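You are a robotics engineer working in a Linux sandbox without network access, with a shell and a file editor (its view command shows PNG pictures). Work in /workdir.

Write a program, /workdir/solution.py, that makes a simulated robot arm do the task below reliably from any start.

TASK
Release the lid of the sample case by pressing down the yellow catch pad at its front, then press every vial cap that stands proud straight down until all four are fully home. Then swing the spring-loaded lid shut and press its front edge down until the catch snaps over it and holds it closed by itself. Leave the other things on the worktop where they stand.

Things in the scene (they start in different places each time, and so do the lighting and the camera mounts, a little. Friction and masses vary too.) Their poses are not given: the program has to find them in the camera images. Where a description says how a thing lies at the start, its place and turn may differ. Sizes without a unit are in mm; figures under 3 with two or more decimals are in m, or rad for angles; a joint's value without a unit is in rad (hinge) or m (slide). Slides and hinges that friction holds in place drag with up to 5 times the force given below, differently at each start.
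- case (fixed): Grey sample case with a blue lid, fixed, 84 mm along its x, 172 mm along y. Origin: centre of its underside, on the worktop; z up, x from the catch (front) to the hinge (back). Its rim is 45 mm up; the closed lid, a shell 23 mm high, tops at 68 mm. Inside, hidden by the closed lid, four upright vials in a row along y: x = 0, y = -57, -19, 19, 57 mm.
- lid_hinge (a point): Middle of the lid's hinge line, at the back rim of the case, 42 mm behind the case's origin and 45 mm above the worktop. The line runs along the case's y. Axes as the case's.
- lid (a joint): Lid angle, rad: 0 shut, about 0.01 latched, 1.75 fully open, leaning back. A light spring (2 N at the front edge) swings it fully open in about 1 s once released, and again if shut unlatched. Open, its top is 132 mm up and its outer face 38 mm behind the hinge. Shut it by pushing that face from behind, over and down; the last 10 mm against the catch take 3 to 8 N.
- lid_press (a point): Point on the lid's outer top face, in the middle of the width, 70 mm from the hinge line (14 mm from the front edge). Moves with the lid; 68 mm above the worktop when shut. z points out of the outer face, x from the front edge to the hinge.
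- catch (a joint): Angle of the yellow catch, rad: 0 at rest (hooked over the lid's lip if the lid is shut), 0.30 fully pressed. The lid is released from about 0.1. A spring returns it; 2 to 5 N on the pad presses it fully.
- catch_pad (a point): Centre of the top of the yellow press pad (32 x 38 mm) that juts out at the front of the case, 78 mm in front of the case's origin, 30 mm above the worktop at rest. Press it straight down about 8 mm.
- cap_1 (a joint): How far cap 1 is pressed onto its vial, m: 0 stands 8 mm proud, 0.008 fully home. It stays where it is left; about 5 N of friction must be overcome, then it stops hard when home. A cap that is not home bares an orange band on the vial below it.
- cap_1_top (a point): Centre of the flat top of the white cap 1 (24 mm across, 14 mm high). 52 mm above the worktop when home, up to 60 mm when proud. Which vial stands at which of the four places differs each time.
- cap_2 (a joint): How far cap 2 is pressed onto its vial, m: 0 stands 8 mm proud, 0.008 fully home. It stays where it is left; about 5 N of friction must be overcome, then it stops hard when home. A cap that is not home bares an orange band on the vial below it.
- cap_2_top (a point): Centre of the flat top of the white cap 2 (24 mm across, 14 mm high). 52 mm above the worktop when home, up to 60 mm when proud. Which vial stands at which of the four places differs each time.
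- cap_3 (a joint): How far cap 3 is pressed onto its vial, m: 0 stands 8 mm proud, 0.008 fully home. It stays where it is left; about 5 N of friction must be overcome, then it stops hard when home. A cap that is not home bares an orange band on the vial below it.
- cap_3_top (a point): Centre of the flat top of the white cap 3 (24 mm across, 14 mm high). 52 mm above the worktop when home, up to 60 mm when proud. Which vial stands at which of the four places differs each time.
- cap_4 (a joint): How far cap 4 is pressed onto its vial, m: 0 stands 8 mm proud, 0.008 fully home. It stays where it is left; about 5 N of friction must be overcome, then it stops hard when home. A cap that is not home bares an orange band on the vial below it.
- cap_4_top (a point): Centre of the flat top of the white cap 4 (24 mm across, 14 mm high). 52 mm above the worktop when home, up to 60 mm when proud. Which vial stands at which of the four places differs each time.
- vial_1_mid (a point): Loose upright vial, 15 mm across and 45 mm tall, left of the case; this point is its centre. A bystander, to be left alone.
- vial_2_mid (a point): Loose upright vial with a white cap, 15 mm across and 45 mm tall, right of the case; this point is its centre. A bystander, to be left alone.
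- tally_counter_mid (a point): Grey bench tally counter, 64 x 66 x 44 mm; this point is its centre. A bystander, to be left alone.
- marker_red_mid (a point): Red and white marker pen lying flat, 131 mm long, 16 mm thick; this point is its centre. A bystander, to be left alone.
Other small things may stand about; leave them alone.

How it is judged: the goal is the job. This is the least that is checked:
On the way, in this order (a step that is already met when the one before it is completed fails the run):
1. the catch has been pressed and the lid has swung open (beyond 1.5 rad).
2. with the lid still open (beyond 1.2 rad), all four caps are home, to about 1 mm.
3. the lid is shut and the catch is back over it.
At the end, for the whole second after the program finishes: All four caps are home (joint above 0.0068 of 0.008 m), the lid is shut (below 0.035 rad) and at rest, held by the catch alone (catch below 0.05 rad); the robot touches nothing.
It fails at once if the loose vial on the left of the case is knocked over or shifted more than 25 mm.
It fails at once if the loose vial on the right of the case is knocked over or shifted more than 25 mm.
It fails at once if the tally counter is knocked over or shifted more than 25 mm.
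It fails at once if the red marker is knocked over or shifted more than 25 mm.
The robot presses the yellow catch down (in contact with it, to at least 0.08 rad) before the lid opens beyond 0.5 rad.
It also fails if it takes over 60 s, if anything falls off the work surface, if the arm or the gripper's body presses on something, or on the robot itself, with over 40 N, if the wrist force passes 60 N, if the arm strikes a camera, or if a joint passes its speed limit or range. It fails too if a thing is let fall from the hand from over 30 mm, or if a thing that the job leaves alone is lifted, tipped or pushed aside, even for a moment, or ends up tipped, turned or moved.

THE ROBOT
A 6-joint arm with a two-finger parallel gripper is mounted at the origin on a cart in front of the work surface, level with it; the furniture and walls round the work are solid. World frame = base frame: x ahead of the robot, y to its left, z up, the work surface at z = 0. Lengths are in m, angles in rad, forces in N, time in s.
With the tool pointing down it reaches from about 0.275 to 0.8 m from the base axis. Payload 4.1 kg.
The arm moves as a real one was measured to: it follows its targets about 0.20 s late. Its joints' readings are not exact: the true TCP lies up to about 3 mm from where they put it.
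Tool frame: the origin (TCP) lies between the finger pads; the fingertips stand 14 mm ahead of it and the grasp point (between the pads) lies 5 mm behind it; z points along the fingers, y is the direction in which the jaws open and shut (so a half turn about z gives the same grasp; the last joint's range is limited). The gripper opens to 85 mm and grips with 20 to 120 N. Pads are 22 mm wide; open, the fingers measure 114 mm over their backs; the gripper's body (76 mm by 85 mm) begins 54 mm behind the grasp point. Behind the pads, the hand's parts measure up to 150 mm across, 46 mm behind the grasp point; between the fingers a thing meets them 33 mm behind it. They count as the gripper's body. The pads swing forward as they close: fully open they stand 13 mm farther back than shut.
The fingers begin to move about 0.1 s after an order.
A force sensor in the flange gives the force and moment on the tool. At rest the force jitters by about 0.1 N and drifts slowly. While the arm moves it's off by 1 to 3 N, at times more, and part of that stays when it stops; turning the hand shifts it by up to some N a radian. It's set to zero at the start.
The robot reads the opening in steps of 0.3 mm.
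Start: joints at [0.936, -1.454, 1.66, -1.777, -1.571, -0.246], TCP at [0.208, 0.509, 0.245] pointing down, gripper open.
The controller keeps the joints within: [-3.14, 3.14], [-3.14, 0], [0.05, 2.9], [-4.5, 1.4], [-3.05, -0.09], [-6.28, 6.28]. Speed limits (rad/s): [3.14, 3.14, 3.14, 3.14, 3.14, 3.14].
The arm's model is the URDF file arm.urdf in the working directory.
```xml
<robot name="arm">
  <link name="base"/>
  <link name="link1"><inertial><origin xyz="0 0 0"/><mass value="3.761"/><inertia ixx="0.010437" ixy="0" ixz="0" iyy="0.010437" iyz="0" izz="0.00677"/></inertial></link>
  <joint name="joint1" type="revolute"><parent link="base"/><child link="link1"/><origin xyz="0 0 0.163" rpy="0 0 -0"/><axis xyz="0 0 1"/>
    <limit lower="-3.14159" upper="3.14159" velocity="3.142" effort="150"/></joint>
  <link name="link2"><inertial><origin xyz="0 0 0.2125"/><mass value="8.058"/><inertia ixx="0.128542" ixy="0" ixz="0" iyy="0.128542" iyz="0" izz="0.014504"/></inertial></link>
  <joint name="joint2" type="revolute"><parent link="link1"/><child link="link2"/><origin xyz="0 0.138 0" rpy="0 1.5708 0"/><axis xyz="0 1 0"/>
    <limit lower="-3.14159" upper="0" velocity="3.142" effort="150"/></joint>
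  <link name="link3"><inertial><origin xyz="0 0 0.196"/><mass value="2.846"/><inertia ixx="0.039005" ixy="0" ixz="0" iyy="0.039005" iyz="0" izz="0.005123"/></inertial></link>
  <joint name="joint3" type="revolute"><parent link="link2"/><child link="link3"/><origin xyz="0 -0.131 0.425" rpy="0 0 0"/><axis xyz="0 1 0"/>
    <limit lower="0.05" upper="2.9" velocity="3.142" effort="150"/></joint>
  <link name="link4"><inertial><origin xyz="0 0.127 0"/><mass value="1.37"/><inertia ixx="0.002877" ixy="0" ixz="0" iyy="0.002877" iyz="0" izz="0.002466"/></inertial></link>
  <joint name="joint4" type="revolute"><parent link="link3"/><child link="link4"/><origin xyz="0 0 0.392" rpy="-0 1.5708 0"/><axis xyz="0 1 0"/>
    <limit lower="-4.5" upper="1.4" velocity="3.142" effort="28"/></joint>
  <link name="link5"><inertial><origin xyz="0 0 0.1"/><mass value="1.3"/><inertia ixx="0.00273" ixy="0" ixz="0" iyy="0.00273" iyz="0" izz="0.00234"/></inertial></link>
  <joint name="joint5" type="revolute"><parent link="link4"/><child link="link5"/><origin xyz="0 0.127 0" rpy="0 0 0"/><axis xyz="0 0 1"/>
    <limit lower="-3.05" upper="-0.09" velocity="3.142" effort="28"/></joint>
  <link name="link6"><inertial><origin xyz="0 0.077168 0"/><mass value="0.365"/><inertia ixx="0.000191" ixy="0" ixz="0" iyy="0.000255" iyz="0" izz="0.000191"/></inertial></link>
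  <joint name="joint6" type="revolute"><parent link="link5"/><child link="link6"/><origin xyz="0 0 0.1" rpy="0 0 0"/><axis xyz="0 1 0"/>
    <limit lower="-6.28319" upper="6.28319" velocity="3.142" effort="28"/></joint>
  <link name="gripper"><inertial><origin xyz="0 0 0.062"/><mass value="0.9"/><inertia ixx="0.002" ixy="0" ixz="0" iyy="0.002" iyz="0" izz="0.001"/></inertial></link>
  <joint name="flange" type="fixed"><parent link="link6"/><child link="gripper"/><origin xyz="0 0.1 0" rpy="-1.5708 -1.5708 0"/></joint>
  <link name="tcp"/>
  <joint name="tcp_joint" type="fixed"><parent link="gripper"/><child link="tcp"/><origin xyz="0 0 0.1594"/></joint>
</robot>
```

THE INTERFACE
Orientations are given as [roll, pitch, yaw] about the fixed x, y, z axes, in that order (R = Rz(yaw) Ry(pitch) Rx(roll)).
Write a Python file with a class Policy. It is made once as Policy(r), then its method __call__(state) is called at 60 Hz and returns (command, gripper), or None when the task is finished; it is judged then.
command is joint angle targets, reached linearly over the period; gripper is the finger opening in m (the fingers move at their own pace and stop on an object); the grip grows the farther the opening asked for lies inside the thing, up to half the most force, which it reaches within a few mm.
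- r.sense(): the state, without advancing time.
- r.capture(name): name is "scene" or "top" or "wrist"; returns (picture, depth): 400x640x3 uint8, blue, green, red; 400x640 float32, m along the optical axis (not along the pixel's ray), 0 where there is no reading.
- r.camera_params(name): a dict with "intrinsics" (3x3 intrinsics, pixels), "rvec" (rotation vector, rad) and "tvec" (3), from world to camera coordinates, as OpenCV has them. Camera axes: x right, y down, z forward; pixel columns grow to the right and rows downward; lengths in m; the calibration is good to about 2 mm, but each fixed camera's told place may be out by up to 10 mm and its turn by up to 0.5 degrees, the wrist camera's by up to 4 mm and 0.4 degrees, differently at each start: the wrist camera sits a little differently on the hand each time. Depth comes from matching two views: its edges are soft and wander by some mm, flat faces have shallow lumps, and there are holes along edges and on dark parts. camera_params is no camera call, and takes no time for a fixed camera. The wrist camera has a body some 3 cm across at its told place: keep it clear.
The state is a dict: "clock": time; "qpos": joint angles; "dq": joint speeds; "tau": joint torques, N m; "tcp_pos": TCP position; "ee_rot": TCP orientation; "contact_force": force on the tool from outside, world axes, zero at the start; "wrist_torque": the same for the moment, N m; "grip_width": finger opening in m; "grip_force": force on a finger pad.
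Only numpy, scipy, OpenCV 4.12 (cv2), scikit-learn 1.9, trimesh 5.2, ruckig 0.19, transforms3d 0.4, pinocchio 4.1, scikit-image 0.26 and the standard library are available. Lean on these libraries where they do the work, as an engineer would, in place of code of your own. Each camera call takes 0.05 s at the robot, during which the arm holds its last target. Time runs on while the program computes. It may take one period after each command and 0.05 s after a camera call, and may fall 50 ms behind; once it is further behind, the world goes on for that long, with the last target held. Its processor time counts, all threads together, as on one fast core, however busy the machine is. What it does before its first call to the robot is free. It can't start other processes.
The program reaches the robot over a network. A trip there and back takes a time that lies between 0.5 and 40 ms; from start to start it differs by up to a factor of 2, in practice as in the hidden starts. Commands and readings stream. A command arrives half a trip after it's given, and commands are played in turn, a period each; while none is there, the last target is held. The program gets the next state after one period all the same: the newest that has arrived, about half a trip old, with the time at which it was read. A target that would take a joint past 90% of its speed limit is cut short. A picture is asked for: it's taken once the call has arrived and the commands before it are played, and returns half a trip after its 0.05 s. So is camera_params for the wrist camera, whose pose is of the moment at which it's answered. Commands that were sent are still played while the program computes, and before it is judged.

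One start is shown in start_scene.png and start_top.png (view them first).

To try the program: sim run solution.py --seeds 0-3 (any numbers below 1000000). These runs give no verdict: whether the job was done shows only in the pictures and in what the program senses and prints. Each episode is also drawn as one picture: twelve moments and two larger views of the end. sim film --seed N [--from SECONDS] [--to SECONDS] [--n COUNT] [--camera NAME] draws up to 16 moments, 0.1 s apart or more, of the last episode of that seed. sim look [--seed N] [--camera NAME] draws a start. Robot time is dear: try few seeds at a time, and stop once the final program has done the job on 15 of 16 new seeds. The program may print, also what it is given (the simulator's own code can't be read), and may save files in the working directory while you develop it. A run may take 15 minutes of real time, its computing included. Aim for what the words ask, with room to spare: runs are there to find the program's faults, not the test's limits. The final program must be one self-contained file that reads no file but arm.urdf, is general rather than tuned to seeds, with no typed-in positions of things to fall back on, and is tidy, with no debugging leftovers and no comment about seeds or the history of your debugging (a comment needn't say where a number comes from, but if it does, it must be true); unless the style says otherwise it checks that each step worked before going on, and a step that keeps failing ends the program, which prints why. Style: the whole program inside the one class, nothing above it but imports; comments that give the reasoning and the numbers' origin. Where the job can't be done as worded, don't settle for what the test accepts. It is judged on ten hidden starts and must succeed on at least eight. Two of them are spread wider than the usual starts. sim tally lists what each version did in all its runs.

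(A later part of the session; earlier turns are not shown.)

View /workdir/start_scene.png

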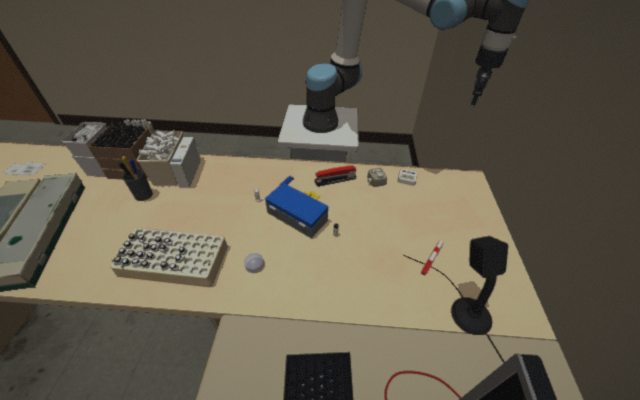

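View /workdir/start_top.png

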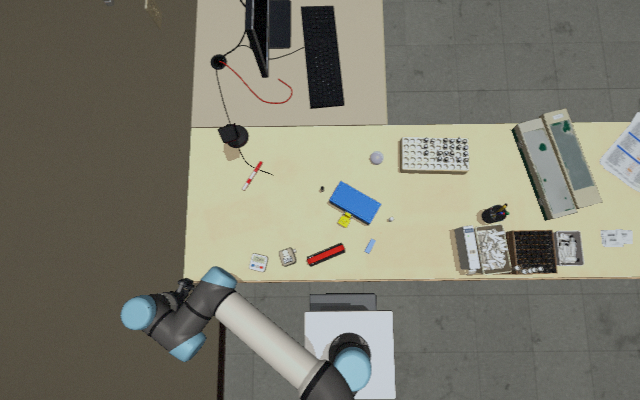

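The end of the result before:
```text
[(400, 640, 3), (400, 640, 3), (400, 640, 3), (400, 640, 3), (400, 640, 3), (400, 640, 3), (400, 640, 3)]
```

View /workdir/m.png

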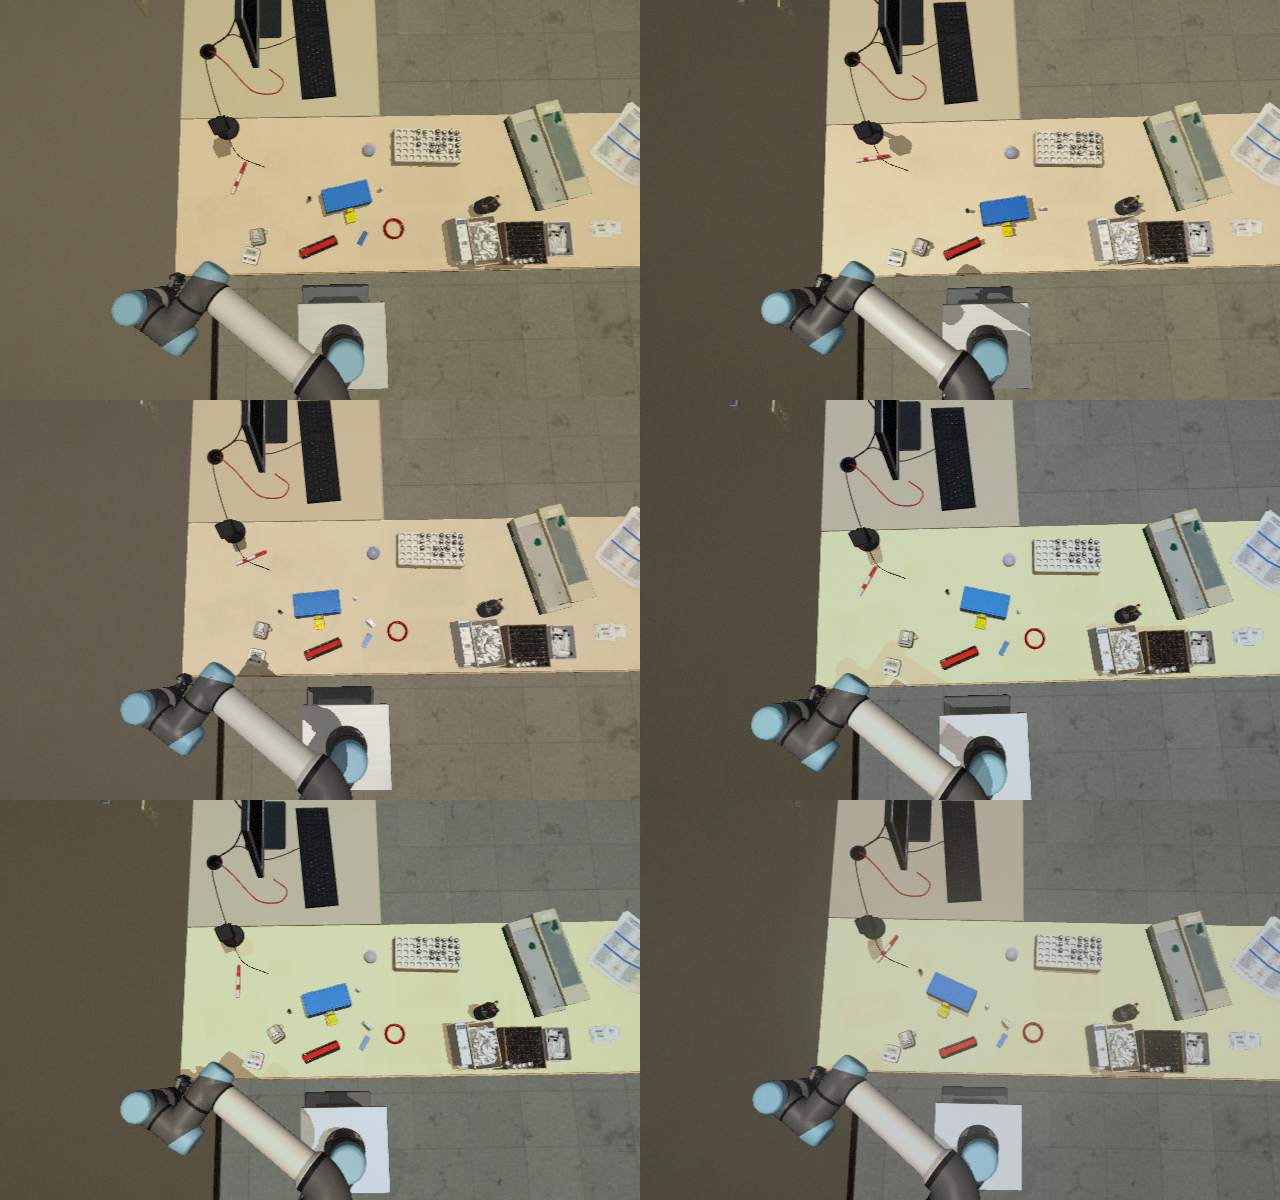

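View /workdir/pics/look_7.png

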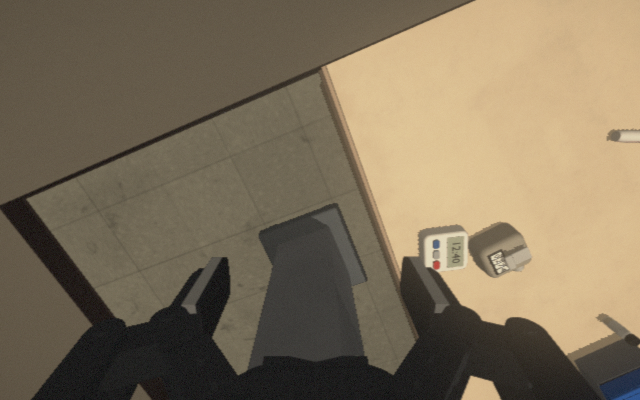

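```bash
cd /workdir; mkdir -p dev; cat > dev/probe0.py <<'E'
import numpy as np, cv2, pickle
class Policy:
    def __init__(s,r):
        s.r=r
        st=r.sense(); print(st)
        d={}
        for n in ['top','scene','wrist']:
            d[n]=(r.capture(n),r.camera_params(n)); print(n,d[n][1])
        R=cv2.Rodrigues(np.array(d['wrist'][1]['rvec']))[0]; c=-R.T@np.array(d['wrist'][1]['tvec']).ravel()
        from scipy.spatial.transform import Rotation as Ro
        Rt=Ro.from_euler('xyz',st['ee_rot']).as_matrix()
        print('cam in tool',Rt.T@(c-st['tcp_pos']),'\n',Rt.T@R.T, Rt)
        for n in ['top','scene']:
            R=cv2.Rodrigues(np.array(d[n][1]['rvec']))[0]; print(n,-R.T@np.array(d[n][1]['tvec']).ravel())
        pickle.dump(d,open('/workdir/dev/p0.pkl','wb'))
    def __call__(s,st): return None
E
sim run dev/probe0.py --seeds 1
```

```text
seed 1: ran (1.47 s)
  peaks (forces smoothed over 0.04 s; joint_speed as a share of its limit): {'wrist_N': 0.03, 'joint_speed': 0.0}
  printed:
    {'clock': 0.0, 'qpos': array([ 0.935904, -1.4535  ,  1.659996, -1.777296, -1.5708  , -0.246096]), 'dq': array([-5.64796250e-04,  4.43854928e-04, -2.36312542e-03, -4.76831583e-05,
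            2.81934342e-03,  2.44055996e-03]), 'tau': array([  0.0330849 , -27.69632322, -22.67238957,  -2.54589504,
             0.02991764,   0.03093001]), 'tcp_pos': array([0.20847304, 0.50894077, 0.24530766]), 'ee_rot': array([ 3.14158820e+00, -2.66767054e-06,  1.18200000e+00]), 'contact_force': array([0., 0., 0.]), 'wrist_torque': array([0.00823043, 0.00548664, 0.00310132]), 'grip_force': 0.0, 'grip_width': 0.085492}
    top {'intrinsics': array([[389.42419531,   0.        , 325.14288446],
           [  0.        , 389.42419531, 201.54161408],
           [  0.        ,   0.        ,   1.        ]]), 'rvec': array([ 2.12826481, -2.16896588,  0.15483969]), 'tvec': array([0.07362315, 0.50984342, 1.39755578])}
    scene {'intrinsics': array([[318.35665446,   0.        , 322.79186725],
           [  0.        , 318.35665446, 197.76684984],
           [  0.        ,   0.        ,   1.        ]]), 'rvec': array([ 1.73966415,  1.78271516, -0.73527222]), 'tvec': array([-0.0590085 , -0.35448902,  1.35618021])}
    wrist {'intrinsics': array([[298.78360784,   0.        , 315.06110292],
           [  0.        , 298.78360784, 194.53997915],
           [  0.        ,   0.        ,   1.        ]]), 'rvec': array([-2.76560641,  0.54390625,  0.08968623]), 'tvec': array([0.00284753, 0.47934519, 0.55695045])}
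    cam in tool [ 0.08313904 -0.00318433 -0.12767999] 
     [[ 4.46832660e-04 -9.46764395e-01 -3.21926981e-01]
     [ 9.99999885e-01  3.66425840e-04  3.10361281e-04]
     [-1.75876646e-04 -3.21927082e-01  9.46764449e-01]] [[ 3.79074852e-01  9.25366012e-01  5.13597230e-06]
     [ 9.25366012e-01 -3.79074852e-01  7.78883802e-07]
     [ 2.66767054e-06  4.45739895e-06 -1.00000000e+00]]
    top [0.30839366 0.06868611 1.45557494]
    scene [1.20841934 0.08412405 0.70782419]
1 run
```

```bash
cd /workdir; cat > dev/base.py <<'E'
import numpy as np, cv2, pickle
import pinocchio as pin
from scipy.spatial.transform import Rotation
class Base:
    DT=1/60
    def __init__(s,r):
        s.r=r
        s.model=pin.buildModelFromUrdf('arm.urdf'); s.data=s.model.createData(); s.fid=s.model.getFrameId('tcp')
        s.st=r.sense(); s.q=np.array(s.st['qpos']); s.log=[]; s.shots={}
        s.g=s.run()
    def __call__(s,st):
        s.st=st
        q=next(s.g,None)
        if q is None:
            pickle.dump((s.log,s.shots),open('/workdir/dev/out.pkl','wb')); return None
        s.q=q
        s.log.append(np.r_[st['clock'],s.fk(q).translation,st['tcp_pos'],st['contact_force'],st['wrist_torque']])
        return q,0.0
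    def fk(s,q):
        pin.framesForwardKinematics(s.model,s.data,q); return s.data.oMf[s.fid].copy()
    def ik(s,p,yaw,q=None):
        q=(s.q if q is None else q).copy(); R=Rotation.from_euler('xyz',[np.pi,0,yaw]).as_matrix()
        for _ in range(30):
            T=s.fk(q); e=np.r_[p-T.translation,pin.log3(R@T.rotation.T)]
            if np.abs(e).max()<1e-6: break
            J=pin.computeFrameJacobian(s.model,s.data,q,s.fid,pin.LOCAL_WORLD_ALIGNED)
            q+=np.linalg.solve(J,e)
        return q
    def move(s,p,yaw,T):
        t=s.fk(s.q); p0=t.translation; y0=getattr(s,'yaw',np.arctan2(t.rotation[1,0],t.rotation[0,0])); n=int(T*60)
        for i in range(1,n+1):
            u=i/n; u=u**3*(10-15*u+6*u*u)
            yield s.ik(p0+(p-p0)*u,y0+(yaw-y0)*u)
        s.yaw=yaw
    def hold(s,T):
        for _ in range(int(T*60)): yield s.q
    def shot(s,key,name='wrist'):
        im,d=s.r.capture(name); c=s.r.camera_params(name); s.shots[key]=(im,d,c,s.st)
        K=np.array(c['intrinsics']); R=cv2.Rodrigues(np.array(c['rvec']))[0]
        v,u=np.mgrid[:400,:640]
        P=np.dstack([(u-K[0,2])/K[0,0]*d,(v-K[1,2])/K[1,1]*d,d])
        return cv2.cvtColor(im,cv2.COLOR_BGR2HSV),(P-np.ravel(c['tvec']))@R,d>0
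    def find(s,key,name):
        h,P,ok=s.shot(key,name)
        b=(h[...,0]>95)&(h[...,0]<125)&(h[...,1]>100)&ok&(P[...,2]>.05)&(P[...,2]<.09)&(abs(P[...,1])<.3)&(P[...,0]>.3)&(P[...,0]<.75)
        (cx,cy),(w,hh),a=cv2.minAreaRect((P[b][:,:2]*1000).astype('f4'))
        a=np.radians(a+(90 if w>hh else 0)); a=(a+np.pi/2)%np.pi-np.pi/2
        print(key,cx,cy,w,hh,np.degrees(a),np.median(P[b][:,2]))
        return np.array([cx,cy,0])/1000,a
E
cat dev/base.py > dev/p1.py; cat >> dev/p1.py <<'E'
class Policy(Base):
    def run(s):
        c,a=s.find('top','top')
        W=lambda x,y,z: c+np.array([x*np.cos(a)-y*np.sin(a),x*np.sin(a)+y*np.cos(a),z+.014])
        yield from s.move(W(0,0,.16),a,2.5); yield from s.hold(.6)
        s.find('w0','wrist')
        yield from s.move(W(-.02,0,.16),a+np.pi,3); yield from s.hold(.6)
        c,a=s.find('w1','wrist')
        yield from s.move(W(-.08,0,.11),a+np.pi,1); yield from s.hold(.6)
        s.find('w2','wrist')
        yield from s.move(W(-.08,0,.042),a+np.pi,1); yield from s.hold(.6)
        s.shot('w3')
        f0=s.st['contact_force'].copy(); z=.042
        while z>.012 and (s.st['contact_force']-f0)[2]<8:
            z-=.005/60; yield s.ik(W(-.08,0,z),s.yaw)
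        yield from s.hold(1.5)
        s.shot('w4')
        yield from s.move(W(-.08,0,.12),s.yaw,1); yield from s.hold(.6)
        s.shot('w5')
        yield from s.move(W(-.02,0,.16),s.yaw,1); yield from s.hold(.6)
        s.shot('w6')
        yield from s.move(W(0,.019,.07),s.yaw,1); yield from s.hold(.6)
        s.shot('w7')
        f0=s.st['contact_force'].copy(); z=.07
        while z>.044 and (s.st['contact_force']-f0)[2]<28:
            z-=.003/60; yield s.ik(W(0,.019,z),s.yaw)
        yield from s.hold(1)
        yield from s.move(W(-.02,0,.16),s.yaw,1); yield from s.hold(.6)
        s.shot('w8')
E
sim run dev/p1.py --seeds 1
cat > dev/show.py <<'E'
import pickle,cv2,numpy as np,sys
log,sh=pickle.load(open('dev/out.pkl','rb'))
ims=[sh[k][0] for k in sh if k!='top']
while len(ims)%3: ims.append(ims[0]*0)
cv2.imwrite('m.png',np.vstack([np.hstack(ims[i:i+3]) for i in range(0,len(ims),3)]))
E
python3 dev/show.py; python3 -c "import matplotlib"
```

View /workdir/m.png

```text
seed 1: ran (31.66 s)
  peaks (forces smoothed over 0.04 s; joint_speed as a share of its limit): {'wrist_N': 40.32, 'joint_speed': 0.62}
  printed:
    top 527.2237548828125 -12.937446594238281 85.65095520019531 167.77520751953125 13.333193778991696 0.060031760677925775
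    w0 509.6772766113281 -28.470230102539062 135.95867919921875 179.68516540527344 12.272171974182127 0.0678512944379954
    w1 542.856201171875 -29.278594970703125 94.58116912841797 179.58055114746094 13.002504348754877 0.06813421047564108
    w2 528.2193603515625 -33.4766845703125 179.36553955078125 101.99855041503906 -3.1763076782226847 0.06803953074745542
seed 1 drawn, picture: /workdir/pics/film_2_1.png
1 run
Traceback (most recent call last):
  File "<string>", line 1, in <module>
    import matplotlib
ModuleNotFoundError: No module named 'matplotlib'
```

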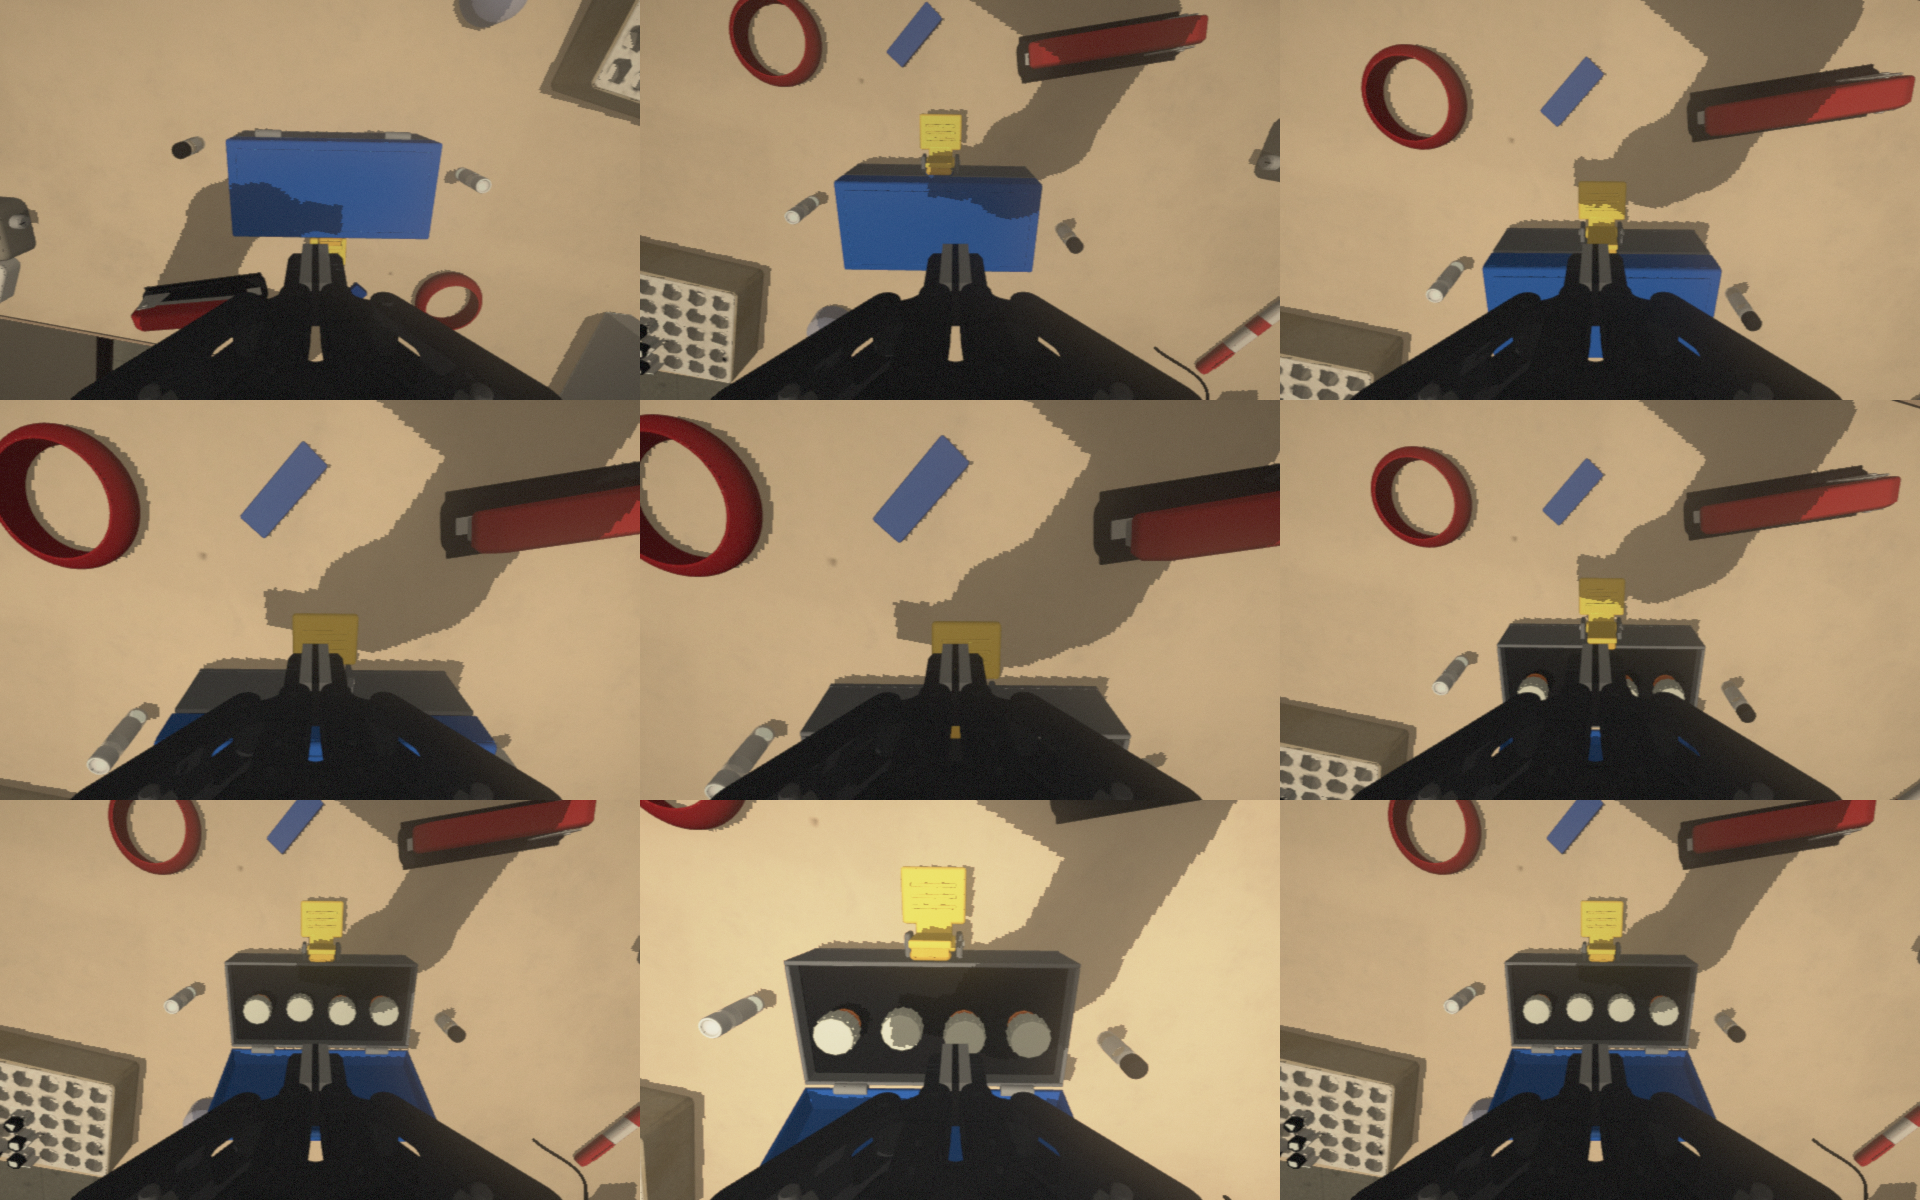

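```bash
cd /workdir; cp dev/out.pkl dev/o1.pkl; python3 -c "
import pickle,numpy as np
np.set_printoptions(precision=2,suppress=True,linewidth=150)
log,sh=pickle.load(open('dev/out.pkl','rb'));L=np.array(log)
for k in sh: print(k,sh[k][3]['clock'])
for r in L[::6]:
  if r[3]<.09: print('%.2f cmd %.2f act %.2f'%(r[0],r[3]*1000-14,r[6]*1000-14),(r[4:6]-r[1:3])*1000,r[7:10],r[10:13])
"
```

```bash
cd /workdir; python3 -c "
import pickle,numpy as np,cv2
log,sh=pickle.load(open('dev/out.pkl','rb'))
o=[]
for k in ['w0','w1','w6','w7']:
  im,d,c,st=sh[k];K=c['intrinsics'];R=cv2.Rodrigues(c['rvec'])[0]
  v,u=np.mgrid[:400,:640]
  P=(np.dstack([(u-K[0,2])/K[0,0]*d,(v-K[1,2])/K[1,1]*d,d])-c['tvec'])@R
  z=cv2.applyColorMap(np.clip((P[...,2]+.01)/.1*255,0,255).astype('u1'),cv2.COLORMAP_TURBO);z[d==0]=0
  o.append(np.hstack([im,z]))
cv2.imwrite('m.png',np.vstack(o))
"
```

View /workdir/m.png

View /workdir/pics/film_2_1.png

```text
top 0.0
w0 3.1583
w1 6.825
w2 8.4917
w3 10.1583
w4 15.375
w5 17.0417
w6 18.7083
w7 20.375
w8 30.2917
9.06 cmd 73.88 act 96.83 [ 0.18 -0.07] [-0.78  8.75  0.35] [ 0.05  0.01 -0.15]
9.16 cmd 61.66 act 86.80 [ 0.23 -0.09] [-1.38  9.02  1.07] [ 0.05  0.01 -0.14]
9.26 cmd 51.64 act 75.27 [ 0.23 -0.09] [-1.27  9.47  0.64] [ 0.05  0.02 -0.15]
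9.36 cmd 45.12 act 63.92 [ 0.18 -0.07] [-1.63  8.33  0.1 ] [ 0.05  0.01 -0.15]
9.46 cmd 42.35 act 54.40 [ 0.08 -0.04] [-1.4   9.37 -0.74] [ 0.05  0.01 -0.15]
9.56 cmd 42.00 act 47.83 [-0.01 -0.01] [-0.97  9.45  0.36] [ 0.05  0.01 -0.15]
9.66 cmd 42.00 act 44.37 [-0.02  0.  ] [-1.69  8.7   0.4 ] [ 0.05  0.02 -0.16]
9.76 cmd 42.00 act 42.87 [-0.03  0.  ] [-1.53  9.08  0.62] [ 0.05  0.01 -0.15]
9.86 cmd 42.00 act 42.32 [-0.02  0.  ] [-1.68  9.15  0.46] [ 0.04  0.01 -0.14]
9.96 cmd 42.00 act 42.12 [-0.  0.] [-1.78  8.96  0.65] [ 0.05  0.01 -0.15]
10.06 cmd 42.00 act 42.04 [-0. -0.] [-1.78  9.04  0.33] [ 0.05  0.01 -0.15]
10.16 cmd 41.92 act 42.01 [-0.  0.] [-1.61  8.73  0.35] [ 0.05  0.01 -0.14]
10.32 cmd 41.42 act 41.99 [ 0.01 -0.  ] [-1.66  9.    0.62] [ 0.04 -0.   -0.15]
10.43 cmd 40.92 act 41.79 [ 0.01 -0.  ] [-1.58  9.18  0.66] [ 0.06  0.01 -0.14]
10.53 cmd 40.42 act 41.42 [ 0.01 -0.  ] [-1.91  9.05  0.45] [ 0.06  0.02 -0.15]
10.62 cmd 39.92 act 40.97 [0. 0.] [-1.25  9.    0.15] [ 0.05  0.02 -0.15]
10.72 cmd 39.42 act 40.49 [ 0.01 -0.  ] [-1.44  8.85  0.  ] [ 0.04  0.01 -0.14]
10.82 cmd 38.92 act 39.99 [ 0.01 -0.  ] [-1.58  9.24  0.3 ] [ 0.04  0.01 -0.14]
10.93 cmd 38.42 act 39.50 [0. 0.] [-1.16  8.93  0.35] [ 0.04  0.   -0.15]
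11.03 cmd 37.92 act 39.00 [-0.  0.] [-1.04  9.25  0.38] [ 0.04  0.01 -0.15]
11.12 cmd 37.42 act 38.50 [0. 0.] [-1.01  9.23  0.17] [ 0.05 -0.   -0.16]
11.22 cmd 36.92 act 38.00 [ 0.01 -0.  ] [-1.38  8.86  0.22] [ 0.05  0.01 -0.14]
11.32 cmd 36.42 act 37.49 [ 0. -0.] [-1.    8.88  0.24] [ 0.04  0.   -0.14]
11.43 cmd 35.92 act 37.00 [ 0. -0.] [-0.89  9.13  0.13] [ 0.05  0.02 -0.15]
11.53 cmd 35.42 act 36.50 [0. 0.] [-1.26  8.88  0.11] [ 0.04  0.01 -0.14]
11.62 cmd 34.92 act 36.00 [0. 0.] [-1.29  8.81  0.03] [ 0.05  0.01 -0.15]
11.72 cmd 34.42 act 35.50 [ 0.01 -0.  ] [-1.38  8.68  0.38] [ 0.04  0.01 -0.14]
11.82 cmd 33.92 act 34.99 [ 0. -0.] [-1.28  8.73  0.12] [ 0.05  0.01 -0.14]
11.93 cmd 33.42 act 34.50 [ 0. -0.] [-1.28  8.75  0.41] [ 0.05  0.01 -0.15]
12.03 cmd 32.92 act 34.00 [0. 0.] [-1.02  8.53  0.15] [ 0.05  0.01 -0.15]
12.12 cmd 32.42 act 33.50 [ 0.   -0.01] [-0.91  8.58  0.12] [ 0.04  0.02 -0.14]
12.22 cmd 31.92 act 33.00 [0. 0.] [-1.32  8.78  0.7 ] [ 0.05  0.   -0.16]
12.32 cmd 31.42 act 32.50 [0. 0.] [-1.05  8.9   0.41] [ 0.05  0.01 -0.15]
12.43 cmd 30.92 act 32.00 [0. 0.] [-1.49  8.79  0.68] [ 0.05  0.02 -0.15]
12.53 cmd 30.42 act 31.49 [-0. -0.] [-1.48  8.82  0.76] [ 0.05  0.01 -0.15]
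12.62 cmd 29.92 act 31.00 [ 0. -0.] [-1.4   9.21  0.74] [ 0.05  0.02 -0.15]
12.72 cmd 29.42 act 30.50 [ 0.01 -0.  ] [-1.63  9.04  0.67] [ 0.05  0.02 -0.15]
12.82 cmd 28.92 act 30.00 [ 0. -0.] [-1.73  9.44  0.73] [ 0.06  0.01 -0.15]
12.93 cmd 28.42 act 29.50 [-0.  0.] [-1.31  8.91  0.7 ] [ 0.05  0.02 -0.16]
13.03 cmd 27.92 act 28.99 [-0. -0.] [-1.72  9.16  0.78] [ 0.06  0.02 -0.15]
13.12 cmd 27.42 act 28.54 [ 0.02 -0.02] [-3.07  9.75  4.71] [ 0.15  0.52 -0.15]
13.22 cmd 26.92 act 28.11 [ 0.   -0.04] [-4.2   9.28  5.  ] [ 0.15  0.73 -0.15]
13.32 cmd 26.42 act 27.61 [-0.03 -0.05] [-4.33  9.48  5.06] [ 0.12  0.86 -0.14]
13.43 cmd 25.92 act 27.09 [-0.07 -0.05] [-4.55  9.07  4.75] [ 0.07  0.93 -0.16]
13.53 cmd 25.42 act 26.59 [-0.08 -0.06] [-5.37  9.35  5.99] [ 0.09  1.12 -0.15]
13.62 cmd 24.92 act 26.10 [-0.1  -0.06] [-5.28  9.31  6.46] [ 0.08  1.18 -0.14]
13.72 cmd 24.42 act 25.61 [-0.1  -0.07] [-5.95  9.41  6.28] [ 0.09  1.22 -0.14]
13.82 cmd 23.92 act 25.11 [-0.1  -0.07] [-5.84  9.47  6.08] [ 0.1   1.24 -0.14]
13.93 cmd 23.75 act 24.70 [-0.08 -0.11] [-9.87 10.14 13.2 ] [ 0.27  2.1  -0.14]
14.03 cmd 23.75 act 24.52 [-0.04 -0.15] [-13.43  10.26  19.98] [ 0.48  3.02 -0.12]
14.12 cmd 23.75 act 24.45 [-0.03 -0.17] [-15.11  11.07  22.8 ] [ 0.58  3.39 -0.12]
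14.22 cmd 23.75 act 24.43 [-0.02 -0.18] [-15.94  11.05  23.55] [ 0.61  3.53 -0.12]
14.32 cmd 23.75 act 24.42 [-0.02 -0.18] [-16.08  11.15  24.11] [ 0.62  3.59 -0.13]
14.43 cmd 23.75 act 24.42 [-0.01 -0.19] [-15.99  10.95  23.93] [ 0.63  3.61 -0.11]
14.53 cmd 23.75 act 24.42 [-0.01 -0.18] [-16.54  11.12  24.05] [ 0.63  3.62 -0.11]
14.62 cmd 23.75 act 24.42 [-0.01 -0.18] [-16.32  10.99  23.97] [ 0.64  3.62 -0.12]
14.72 cmd 23.75 act 24.42 [-0.01 -0.18] [-16.42  11.04  24.1 ] [ 0.64  3.62 -0.12]
14.82 cmd 23.75 act 24.41 [-0.02 -0.18] [-16.37  10.66  24.39] [ 0.63  3.62 -0.12]
14.93 cmd 23.75 act 24.42 [-0.02 -0.18] [-16.31  10.75  24.3 ] [ 0.63  3.61 -0.11]
15.03 cmd 23.75 act 24.41 [-0.02 -0.18] [-16.25  10.79  24.09] [ 0.63  3.61 -0.12]
15.12 cmd 23.75 act 24.42 [-0.02 -0.18] [-16.37  11.    24.35] [ 0.62  3.61 -0.12]
15.22 cmd 23.75 act 24.42 [-0.02 -0.18] [-16.28  11.08  24.26] [ 0.64  3.62 -0.11]
15.32 cmd 23.75 act 24.42 [-0.01 -0.18] [-16.16  10.99  24.24] [ 0.63  3.62 -0.12]
15.49 cmd 24.01 act 24.42 [-0.01 -0.18] [-16.22  10.97  24.09] [ 0.62  3.61 -0.12]
15.59 cmd 27.17 act 24.46 [-0.03 -0.17] [-15.4   10.81  22.27] [ 0.59  3.4  -0.11]
15.69 cmd 35.48 act 25.15 [-0.14 -0.05] [-5.51  9.42  4.35] [ 0.09  1.13 -0.15]
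15.79 cmd 48.93 act 28.73 [-0.07 -0.01] [ 0.03 10.04  0.42] [ 0.24 -0.32 -0.14]
15.89 cmd 65.88 act 36.62 [-0.06  0.01] [-1.59  9.03 -1.67] [ 0.05  0.   -0.15]
19.62 cmd 71.73 act 92.35 [-3.26 -5.39] [-1.96  8.88  0.02] [ 0.07  0.   -0.15]
19.73 cmd 70.03 act 81.55 [-1.88 -3.02] [-1.63  9.17 -0.47] [ 0.06 -0.   -0.15]
19.82 cmd 70.00 act 74.98 [-0.85 -1.31] [-0.85  8.65 -0.07] [ 0.07  0.   -0.14]
19.93 cmd 70.00 act 71.89 [-0.38 -0.5 ] [-1.37  8.88 -0.57] [ 0.05  0.01 -0.15]
20.02 cmd 70.00 act 70.69 [-0.15 -0.18] [-1.5   9.13 -0.11] [ 0.05  0.   -0.14]
20.12 cmd 70.00 act 70.25 [-0.06 -0.07] [-1.73  9.01  0.33] [ 0.05  0.01 -0.15]
20.23 cmd 70.00 act 70.10 [-0.02 -0.03] [-1.34  9.19  0.55] [ 0.05  0.01 -0.15]
20.32 cmd 70.00 act 70.03 [-0.   -0.01] [-1.58  9.03  0.32] [ 0.06  0.01 -0.15]
20.49 cmd 69.80 act 70.01 [-0. -0.] [-1.38  9.05  0.32] [ 0.04  0.   -0.15]
20.59 cmd 69.50 act 69.96 [ 0.01 -0.  ] [-1.47  8.64  0.38] [ 0.05  0.02 -0.15]
20.69 cmd 69.20 act 69.77 [ 0. -0.] [-1.54  8.5   0.2 ] [ 0.04  0.01 -0.15]
20.79 cmd 68.90 act 69.53 [ 0.01 -0.  ] [-1.56  9.04  0.63] [ 0.04  0.01 -0.14]
20.89 cmd 68.60 act 69.24 [ 0. -0.] [-1.74  8.67  0.15] [ 0.05  0.01 -0.14]
20.99 cmd 68.30 act 68.95 [ 0. -0.] [-1.29  8.76 -0.03] [ 0.04  0.01 -0.15]
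21.09 cmd 68.00 act 68.64 [0. 0.] [-1.42  8.72  0.23] [ 0.05  0.02 -0.15]
21.19 cmd 67.70 act 68.35 [-0. -0.] [-1.29  8.89  0.38] [ 0.04  0.   -0.14]
21.29 cmd 67.40 act 68.04 [-0. -0.] [-1.12  8.89  0.47] [ 0.05  0.01 -0.15]
21.39 cmd 67.10 act 67.75 [0. 0.] [-1.55  8.75  0.35] [ 0.04  0.02 -0.15]
21.49 cmd 66.80 act 67.45 [ 0. -0.] [-1.6   8.93  0.24] [ 0.05  0.01 -0.14]
21.59 cmd 66.50 act 67.15 [ 0. -0.] [-1.13  8.94  0.51] [ 0.05  0.   -0.15]
21.69 cmd 66.20 act 66.85 [-0. -0.] [-1.51  9.3   0.67] [ 0.04  0.01 -0.14]
21.79 cmd 65.90 act 66.55 [0. 0.] [-1.1   9.37  0.33] [ 0.06  0.01 -0.15]
21.89 cmd 65.60 act 66.25 [ 0. -0.] [-1.47  8.85  0.24] [ 0.05  0.01 -0.15]
21.99 cmd 65.30 act 65.95 [ 0.01 -0.  ] [-1.51  8.82  0.52] [ 0.05  0.01 -0.16]
22.09 cmd 65.00 act 65.65 [ 0. -0.] [-1.47  9.09  0.41] [ 0.05  0.02 -0.15]
22.19 cmd 64.70 act 65.35 [-0. -0.] [-1.25  9.13  0.38] [ 0.05  0.01 -0.16]
22.29 cmd 64.40 act 65.05 [ 0. -0.] [-1.23  8.84  0.58] [ 0.04  0.01 -0.15]
22.39 cmd 64.10 act 64.75 [-0. -0.] [-1.21  8.95  0.53] [ 0.05  0.01 -0.17]
22.49 cmd 63.80 act 64.45 [-0. -0.] [-1.36  8.95  0.85] [ 0.04  0.01 -0.14]
22.59 cmd 63.50 act 64.15 [0. 0.] [-1.4   9.17  0.9 ] [ 0.05  0.01 -0.15]
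22.69 cmd 63.20 act 63.85 [-0.  0.] [-1.24  8.85  0.78] [ 0.05  0.02 -0.15]
22.79 cmd 62.90 act 63.54 [-0. -0.] [-1.17  9.09  0.63] [ 0.05  0.02 -0.15]
22.89 cmd 62.60 act 63.25 [ 0. -0.] [-0.97  9.59  0.47] [ 0.05  0.01 -0.15]
22.99 cmd 62.30 act 62.94 [-0. -0.] [-1.22  9.24  0.62] [ 0.05  0.01 -0.15]
23.09 cmd 62.00 act 62.65 [ 0. -0.] [-1.56  9.41  0.47] [ 0.05  0.01 -0.16]
23.19 cmd 61.70 act 62.35 [ 0. -0.] [-1.34  9.3   0.58] [ 0.06  0.02 -0.16]
23.29 cmd 61.40 act 62.05 [ 0. -0.] [-1.11  9.15  0.75] [ 0.05  0.02 -0.15]
23.39 cmd 61.10 act 61.75 [ 0. -0.] [-1.33  9.04  0.56] [ 0.06  0.01 -0.15]
23.49 cmd 60.80 act 61.45 [-0. -0.] [-1.15  8.87  0.67] [ 0.05  0.02 -0.15]
23.59 cmd 60.50 act 61.15 [-0. -0.] [-1.41  9.34  0.7 ] [ 0.04  0.01 -0.15]
23.69 cmd 60.20 act 60.84 [-0. -0.] [-1.13  9.39  0.34] [ 0.04  0.   -0.15]
23.79 cmd 59.90 act 60.55 [ 0. -0.] [-1.3   9.17  0.64] [ 0.06  0.02 -0.15]
23.89 cmd 59.60 act 60.25 [ 0. -0.] [-1.02  9.07  0.5 ] [ 0.05  0.   -0.14]
23.99 cmd 59.30 act 59.95 [ 0. -0.] [-1.2   9.45  0.27] [ 0.05  0.02 -0.15]
24.09 cmd 59.00 act 59.65 [ 0. -0.] [-1.16  9.27  0.33] [ 0.05  0.01 -0.14]
24.19 cmd 58.70 act 59.35 [ 0. -0.] [-1.46  9.07  0.56] [ 0.05  0.02 -0.15]
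24.29 cmd 58.40 act 59.05 [-0.  0.] [-1.49  8.91  0.5 ] [ 0.05  0.   -0.15]
24.39 cmd 58.10 act 58.75 [ 0. -0.] [-1.68  9.13  0.37] [ 0.05  0.01 -0.14]
24.49 cmd 57.80 act 58.44 [-0.    0.01] [-1.05  9.37  0.23] [ 0.05  0.01 -0.15]
24.59 cmd 57.50 act 58.15 [ 0. -0.] [-1.34  8.95 -0.04] [ 0.06  0.02 -0.16]
24.69 cmd 57.20 act 57.84 [-0. -0.] [-1.33  9.27  0.14] [ 0.05  0.01 -0.16]
24.79 cmd 56.90 act 57.69 [ 0.05 -0.02] [-3.99  9.76  6.32] [ 0.19  0.77 -0.15]
24.89 cmd 56.60 act 57.63 [ 0.09 -0.03] [-6.97  9.94 11.48] [ 0.3   1.51 -0.14]
24.99 cmd 56.30 act 57.46 [ 0.1  -0.03] [-7.19 10.35 11.62] [ 0.32  1.66 -0.15]
25.09 cmd 56.00 act 57.19 [ 0.1  -0.03] [-6.74  9.86 12.19] [ 0.31  1.66 -0.16]
25.19 cmd 55.70 act 56.88 [ 0.1  -0.03] [-6.85  9.85 11.96] [ 0.33  1.67 -0.15]
25.29 cmd 55.40 act 56.59 [ 0.1  -0.03] [-6.96 10.27 12.22] [ 0.32  1.67 -0.14]
25.39 cmd 55.10 act 56.28 [ 0.1  -0.03] [-7.7  10.22 12.11] [ 0.32  1.68 -0.16]
25.49 cmd 54.80 act 55.98 [ 0.1  -0.03] [-7.27 10.09 11.73] [ 0.33  1.67 -0.15]
25.59 cmd 54.50 act 55.69 [ 0.1  -0.03] [-7.46 10.34 12.03] [ 0.33  1.68 -0.15]
25.69 cmd 54.20 act 55.38 [ 0.1  -0.03] [-6.96 10.33 11.83] [ 0.32  1.68 -0.15]
25.79 cmd 53.90 act 55.08 [ 0.09 -0.03] [-7.13 10.1  11.67] [ 0.32  1.68 -0.15]
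25.89 cmd 53.60 act 54.77 [ 0.09 -0.03] [-7.19 10.35 11.86] [ 0.32  1.68 -0.15]
25.99 cmd 53.30 act 54.48 [ 0.09 -0.03] [-7.19 10.08 12.14] [ 0.33  1.69 -0.15]
26.09 cmd 53.00 act 54.17 [ 0.09 -0.03] [-7.04  9.86 12.06] [ 0.32  1.67 -0.14]
26.19 cmd 52.70 act 53.88 [ 0.09 -0.03] [-7.48 10.05 11.68] [ 0.32  1.68 -0.15]
26.29 cmd 52.40 act 53.57 [ 0.09 -0.03] [-7.14 10.11 11.77] [ 0.32  1.69 -0.15]
26.39 cmd 52.10 act 53.28 [ 0.09 -0.03] [-7.34  9.99 11.75] [ 0.33  1.69 -0.15]
26.49 cmd 51.80 act 52.98 [ 0.09 -0.02] [-7.29  9.94 11.54] [ 0.32  1.69 -0.14]
26.59 cmd 51.50 act 52.67 [ 0.08 -0.02] [-7.46 10.23 11.76] [ 0.33  1.69 -0.14]
26.69 cmd 51.20 act 52.37 [ 0.09 -0.02] [-7.72  9.93 12.28] [ 0.32  1.69 -0.15]
26.79 cmd 50.90 act 52.07 [ 0.08 -0.03] [-7.31 10.02 12.07] [ 0.31  1.71 -0.15]
26.89 cmd 50.60 act 51.76 [ 0.08 -0.03] [-7.64  9.84 11.96] [ 0.32  1.7  -0.15]
26.99 cmd 50.30 act 51.47 [ 0.08 -0.02] [-7.24 10.28 11.84] [ 0.32  1.72 -0.14]
27.09 cmd 50.00 act 51.17 [ 0.08 -0.02] [-7.47 10.02 11.76] [ 0.32  1.71 -0.14]
27.19 cmd 49.70 act 50.87 [ 0.09 -0.03] [-7.37 10.01 11.99] [ 0.32  1.7  -0.14]
27.29 cmd 49.40 act 50.56 [ 0.08 -0.02] [-7.2  10.02 11.58] [ 0.33  1.71 -0.16]
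27.39 cmd 49.10 act 50.26 [ 0.08 -0.02] [-7.59 10.05 11.74] [ 0.33  1.71 -0.15]
27.49 cmd 48.80 act 50.15 [ 0.13 -0.04] [-10.95  10.68  18.33] [ 0.48  2.61 -0.14]
27.59 cmd 48.50 act 50.07 [ 0.17 -0.05] [-13.11  10.76  23.17] [ 0.59  3.3  -0.14]
27.69 cmd 48.25 act 49.98 [ 0.21 -0.06] [-15.7   11.46  28.34] [ 0.7   3.97 -0.14]
27.79 cmd 48.25 act 49.91 [ 0.25 -0.07] [-17.82  11.77  32.82] [ 0.8   4.64 -0.16]
27.89 cmd 48.25 act 49.88 [ 0.27 -0.08] [-19.24  12.    34.92] [ 0.86  4.94 -0.15]
27.99 cmd 48.25 act 49.86 [ 0.28 -0.08] [-19.48  12.11  35.58] [ 0.87  5.08 -0.15]
28.09 cmd 48.25 act 49.87 [ 0.28 -0.09] [-19.95  12.01  35.88] [ 0.87  5.12 -0.14]
28.19 cmd 48.25 act 49.86 [ 0.28 -0.08] [-19.67  12.23  35.93] [ 0.88  5.14 -0.15]
28.29 cmd 48.25 act 49.86 [ 0.28 -0.09] [-19.62  11.69  36.15] [ 0.88  5.15 -0.14]
28.39 cmd 48.25 act 49.86 [ 0.28 -0.08] [-19.75  11.85  36.02] [ 0.87  5.15 -0.15]
28.49 cmd 48.25 act 49.86 [ 0.28 -0.08] [-20.    11.8   35.96] [ 0.87  5.15 -0.15]
28.59 cmd 48.25 act 49.87 [ 0.28 -0.08] [-19.84  11.99  36.08] [ 0.87  5.15 -0.15]
28.69 cmd 48.26 act 49.86 [ 0.28 -0.08] [-19.93  11.81  35.96] [ 0.88  5.14 -0.14]
28.79 cmd 49.73 act 49.86 [0.48 0.22] [-19.69  12.04  35.81] [ 0.88  5.12 -0.15]
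28.89 cmd 56.24 act 50.02 [1.23 1.49] [-13.41  11.66  22.46] [ 0.76  3.39 -0.14]
28.99 cmd 69.02 act 51.44 [2.39 3.72] [-1.05  9.3  -0.47] [ 0.06 -0.01 -0.15]
```

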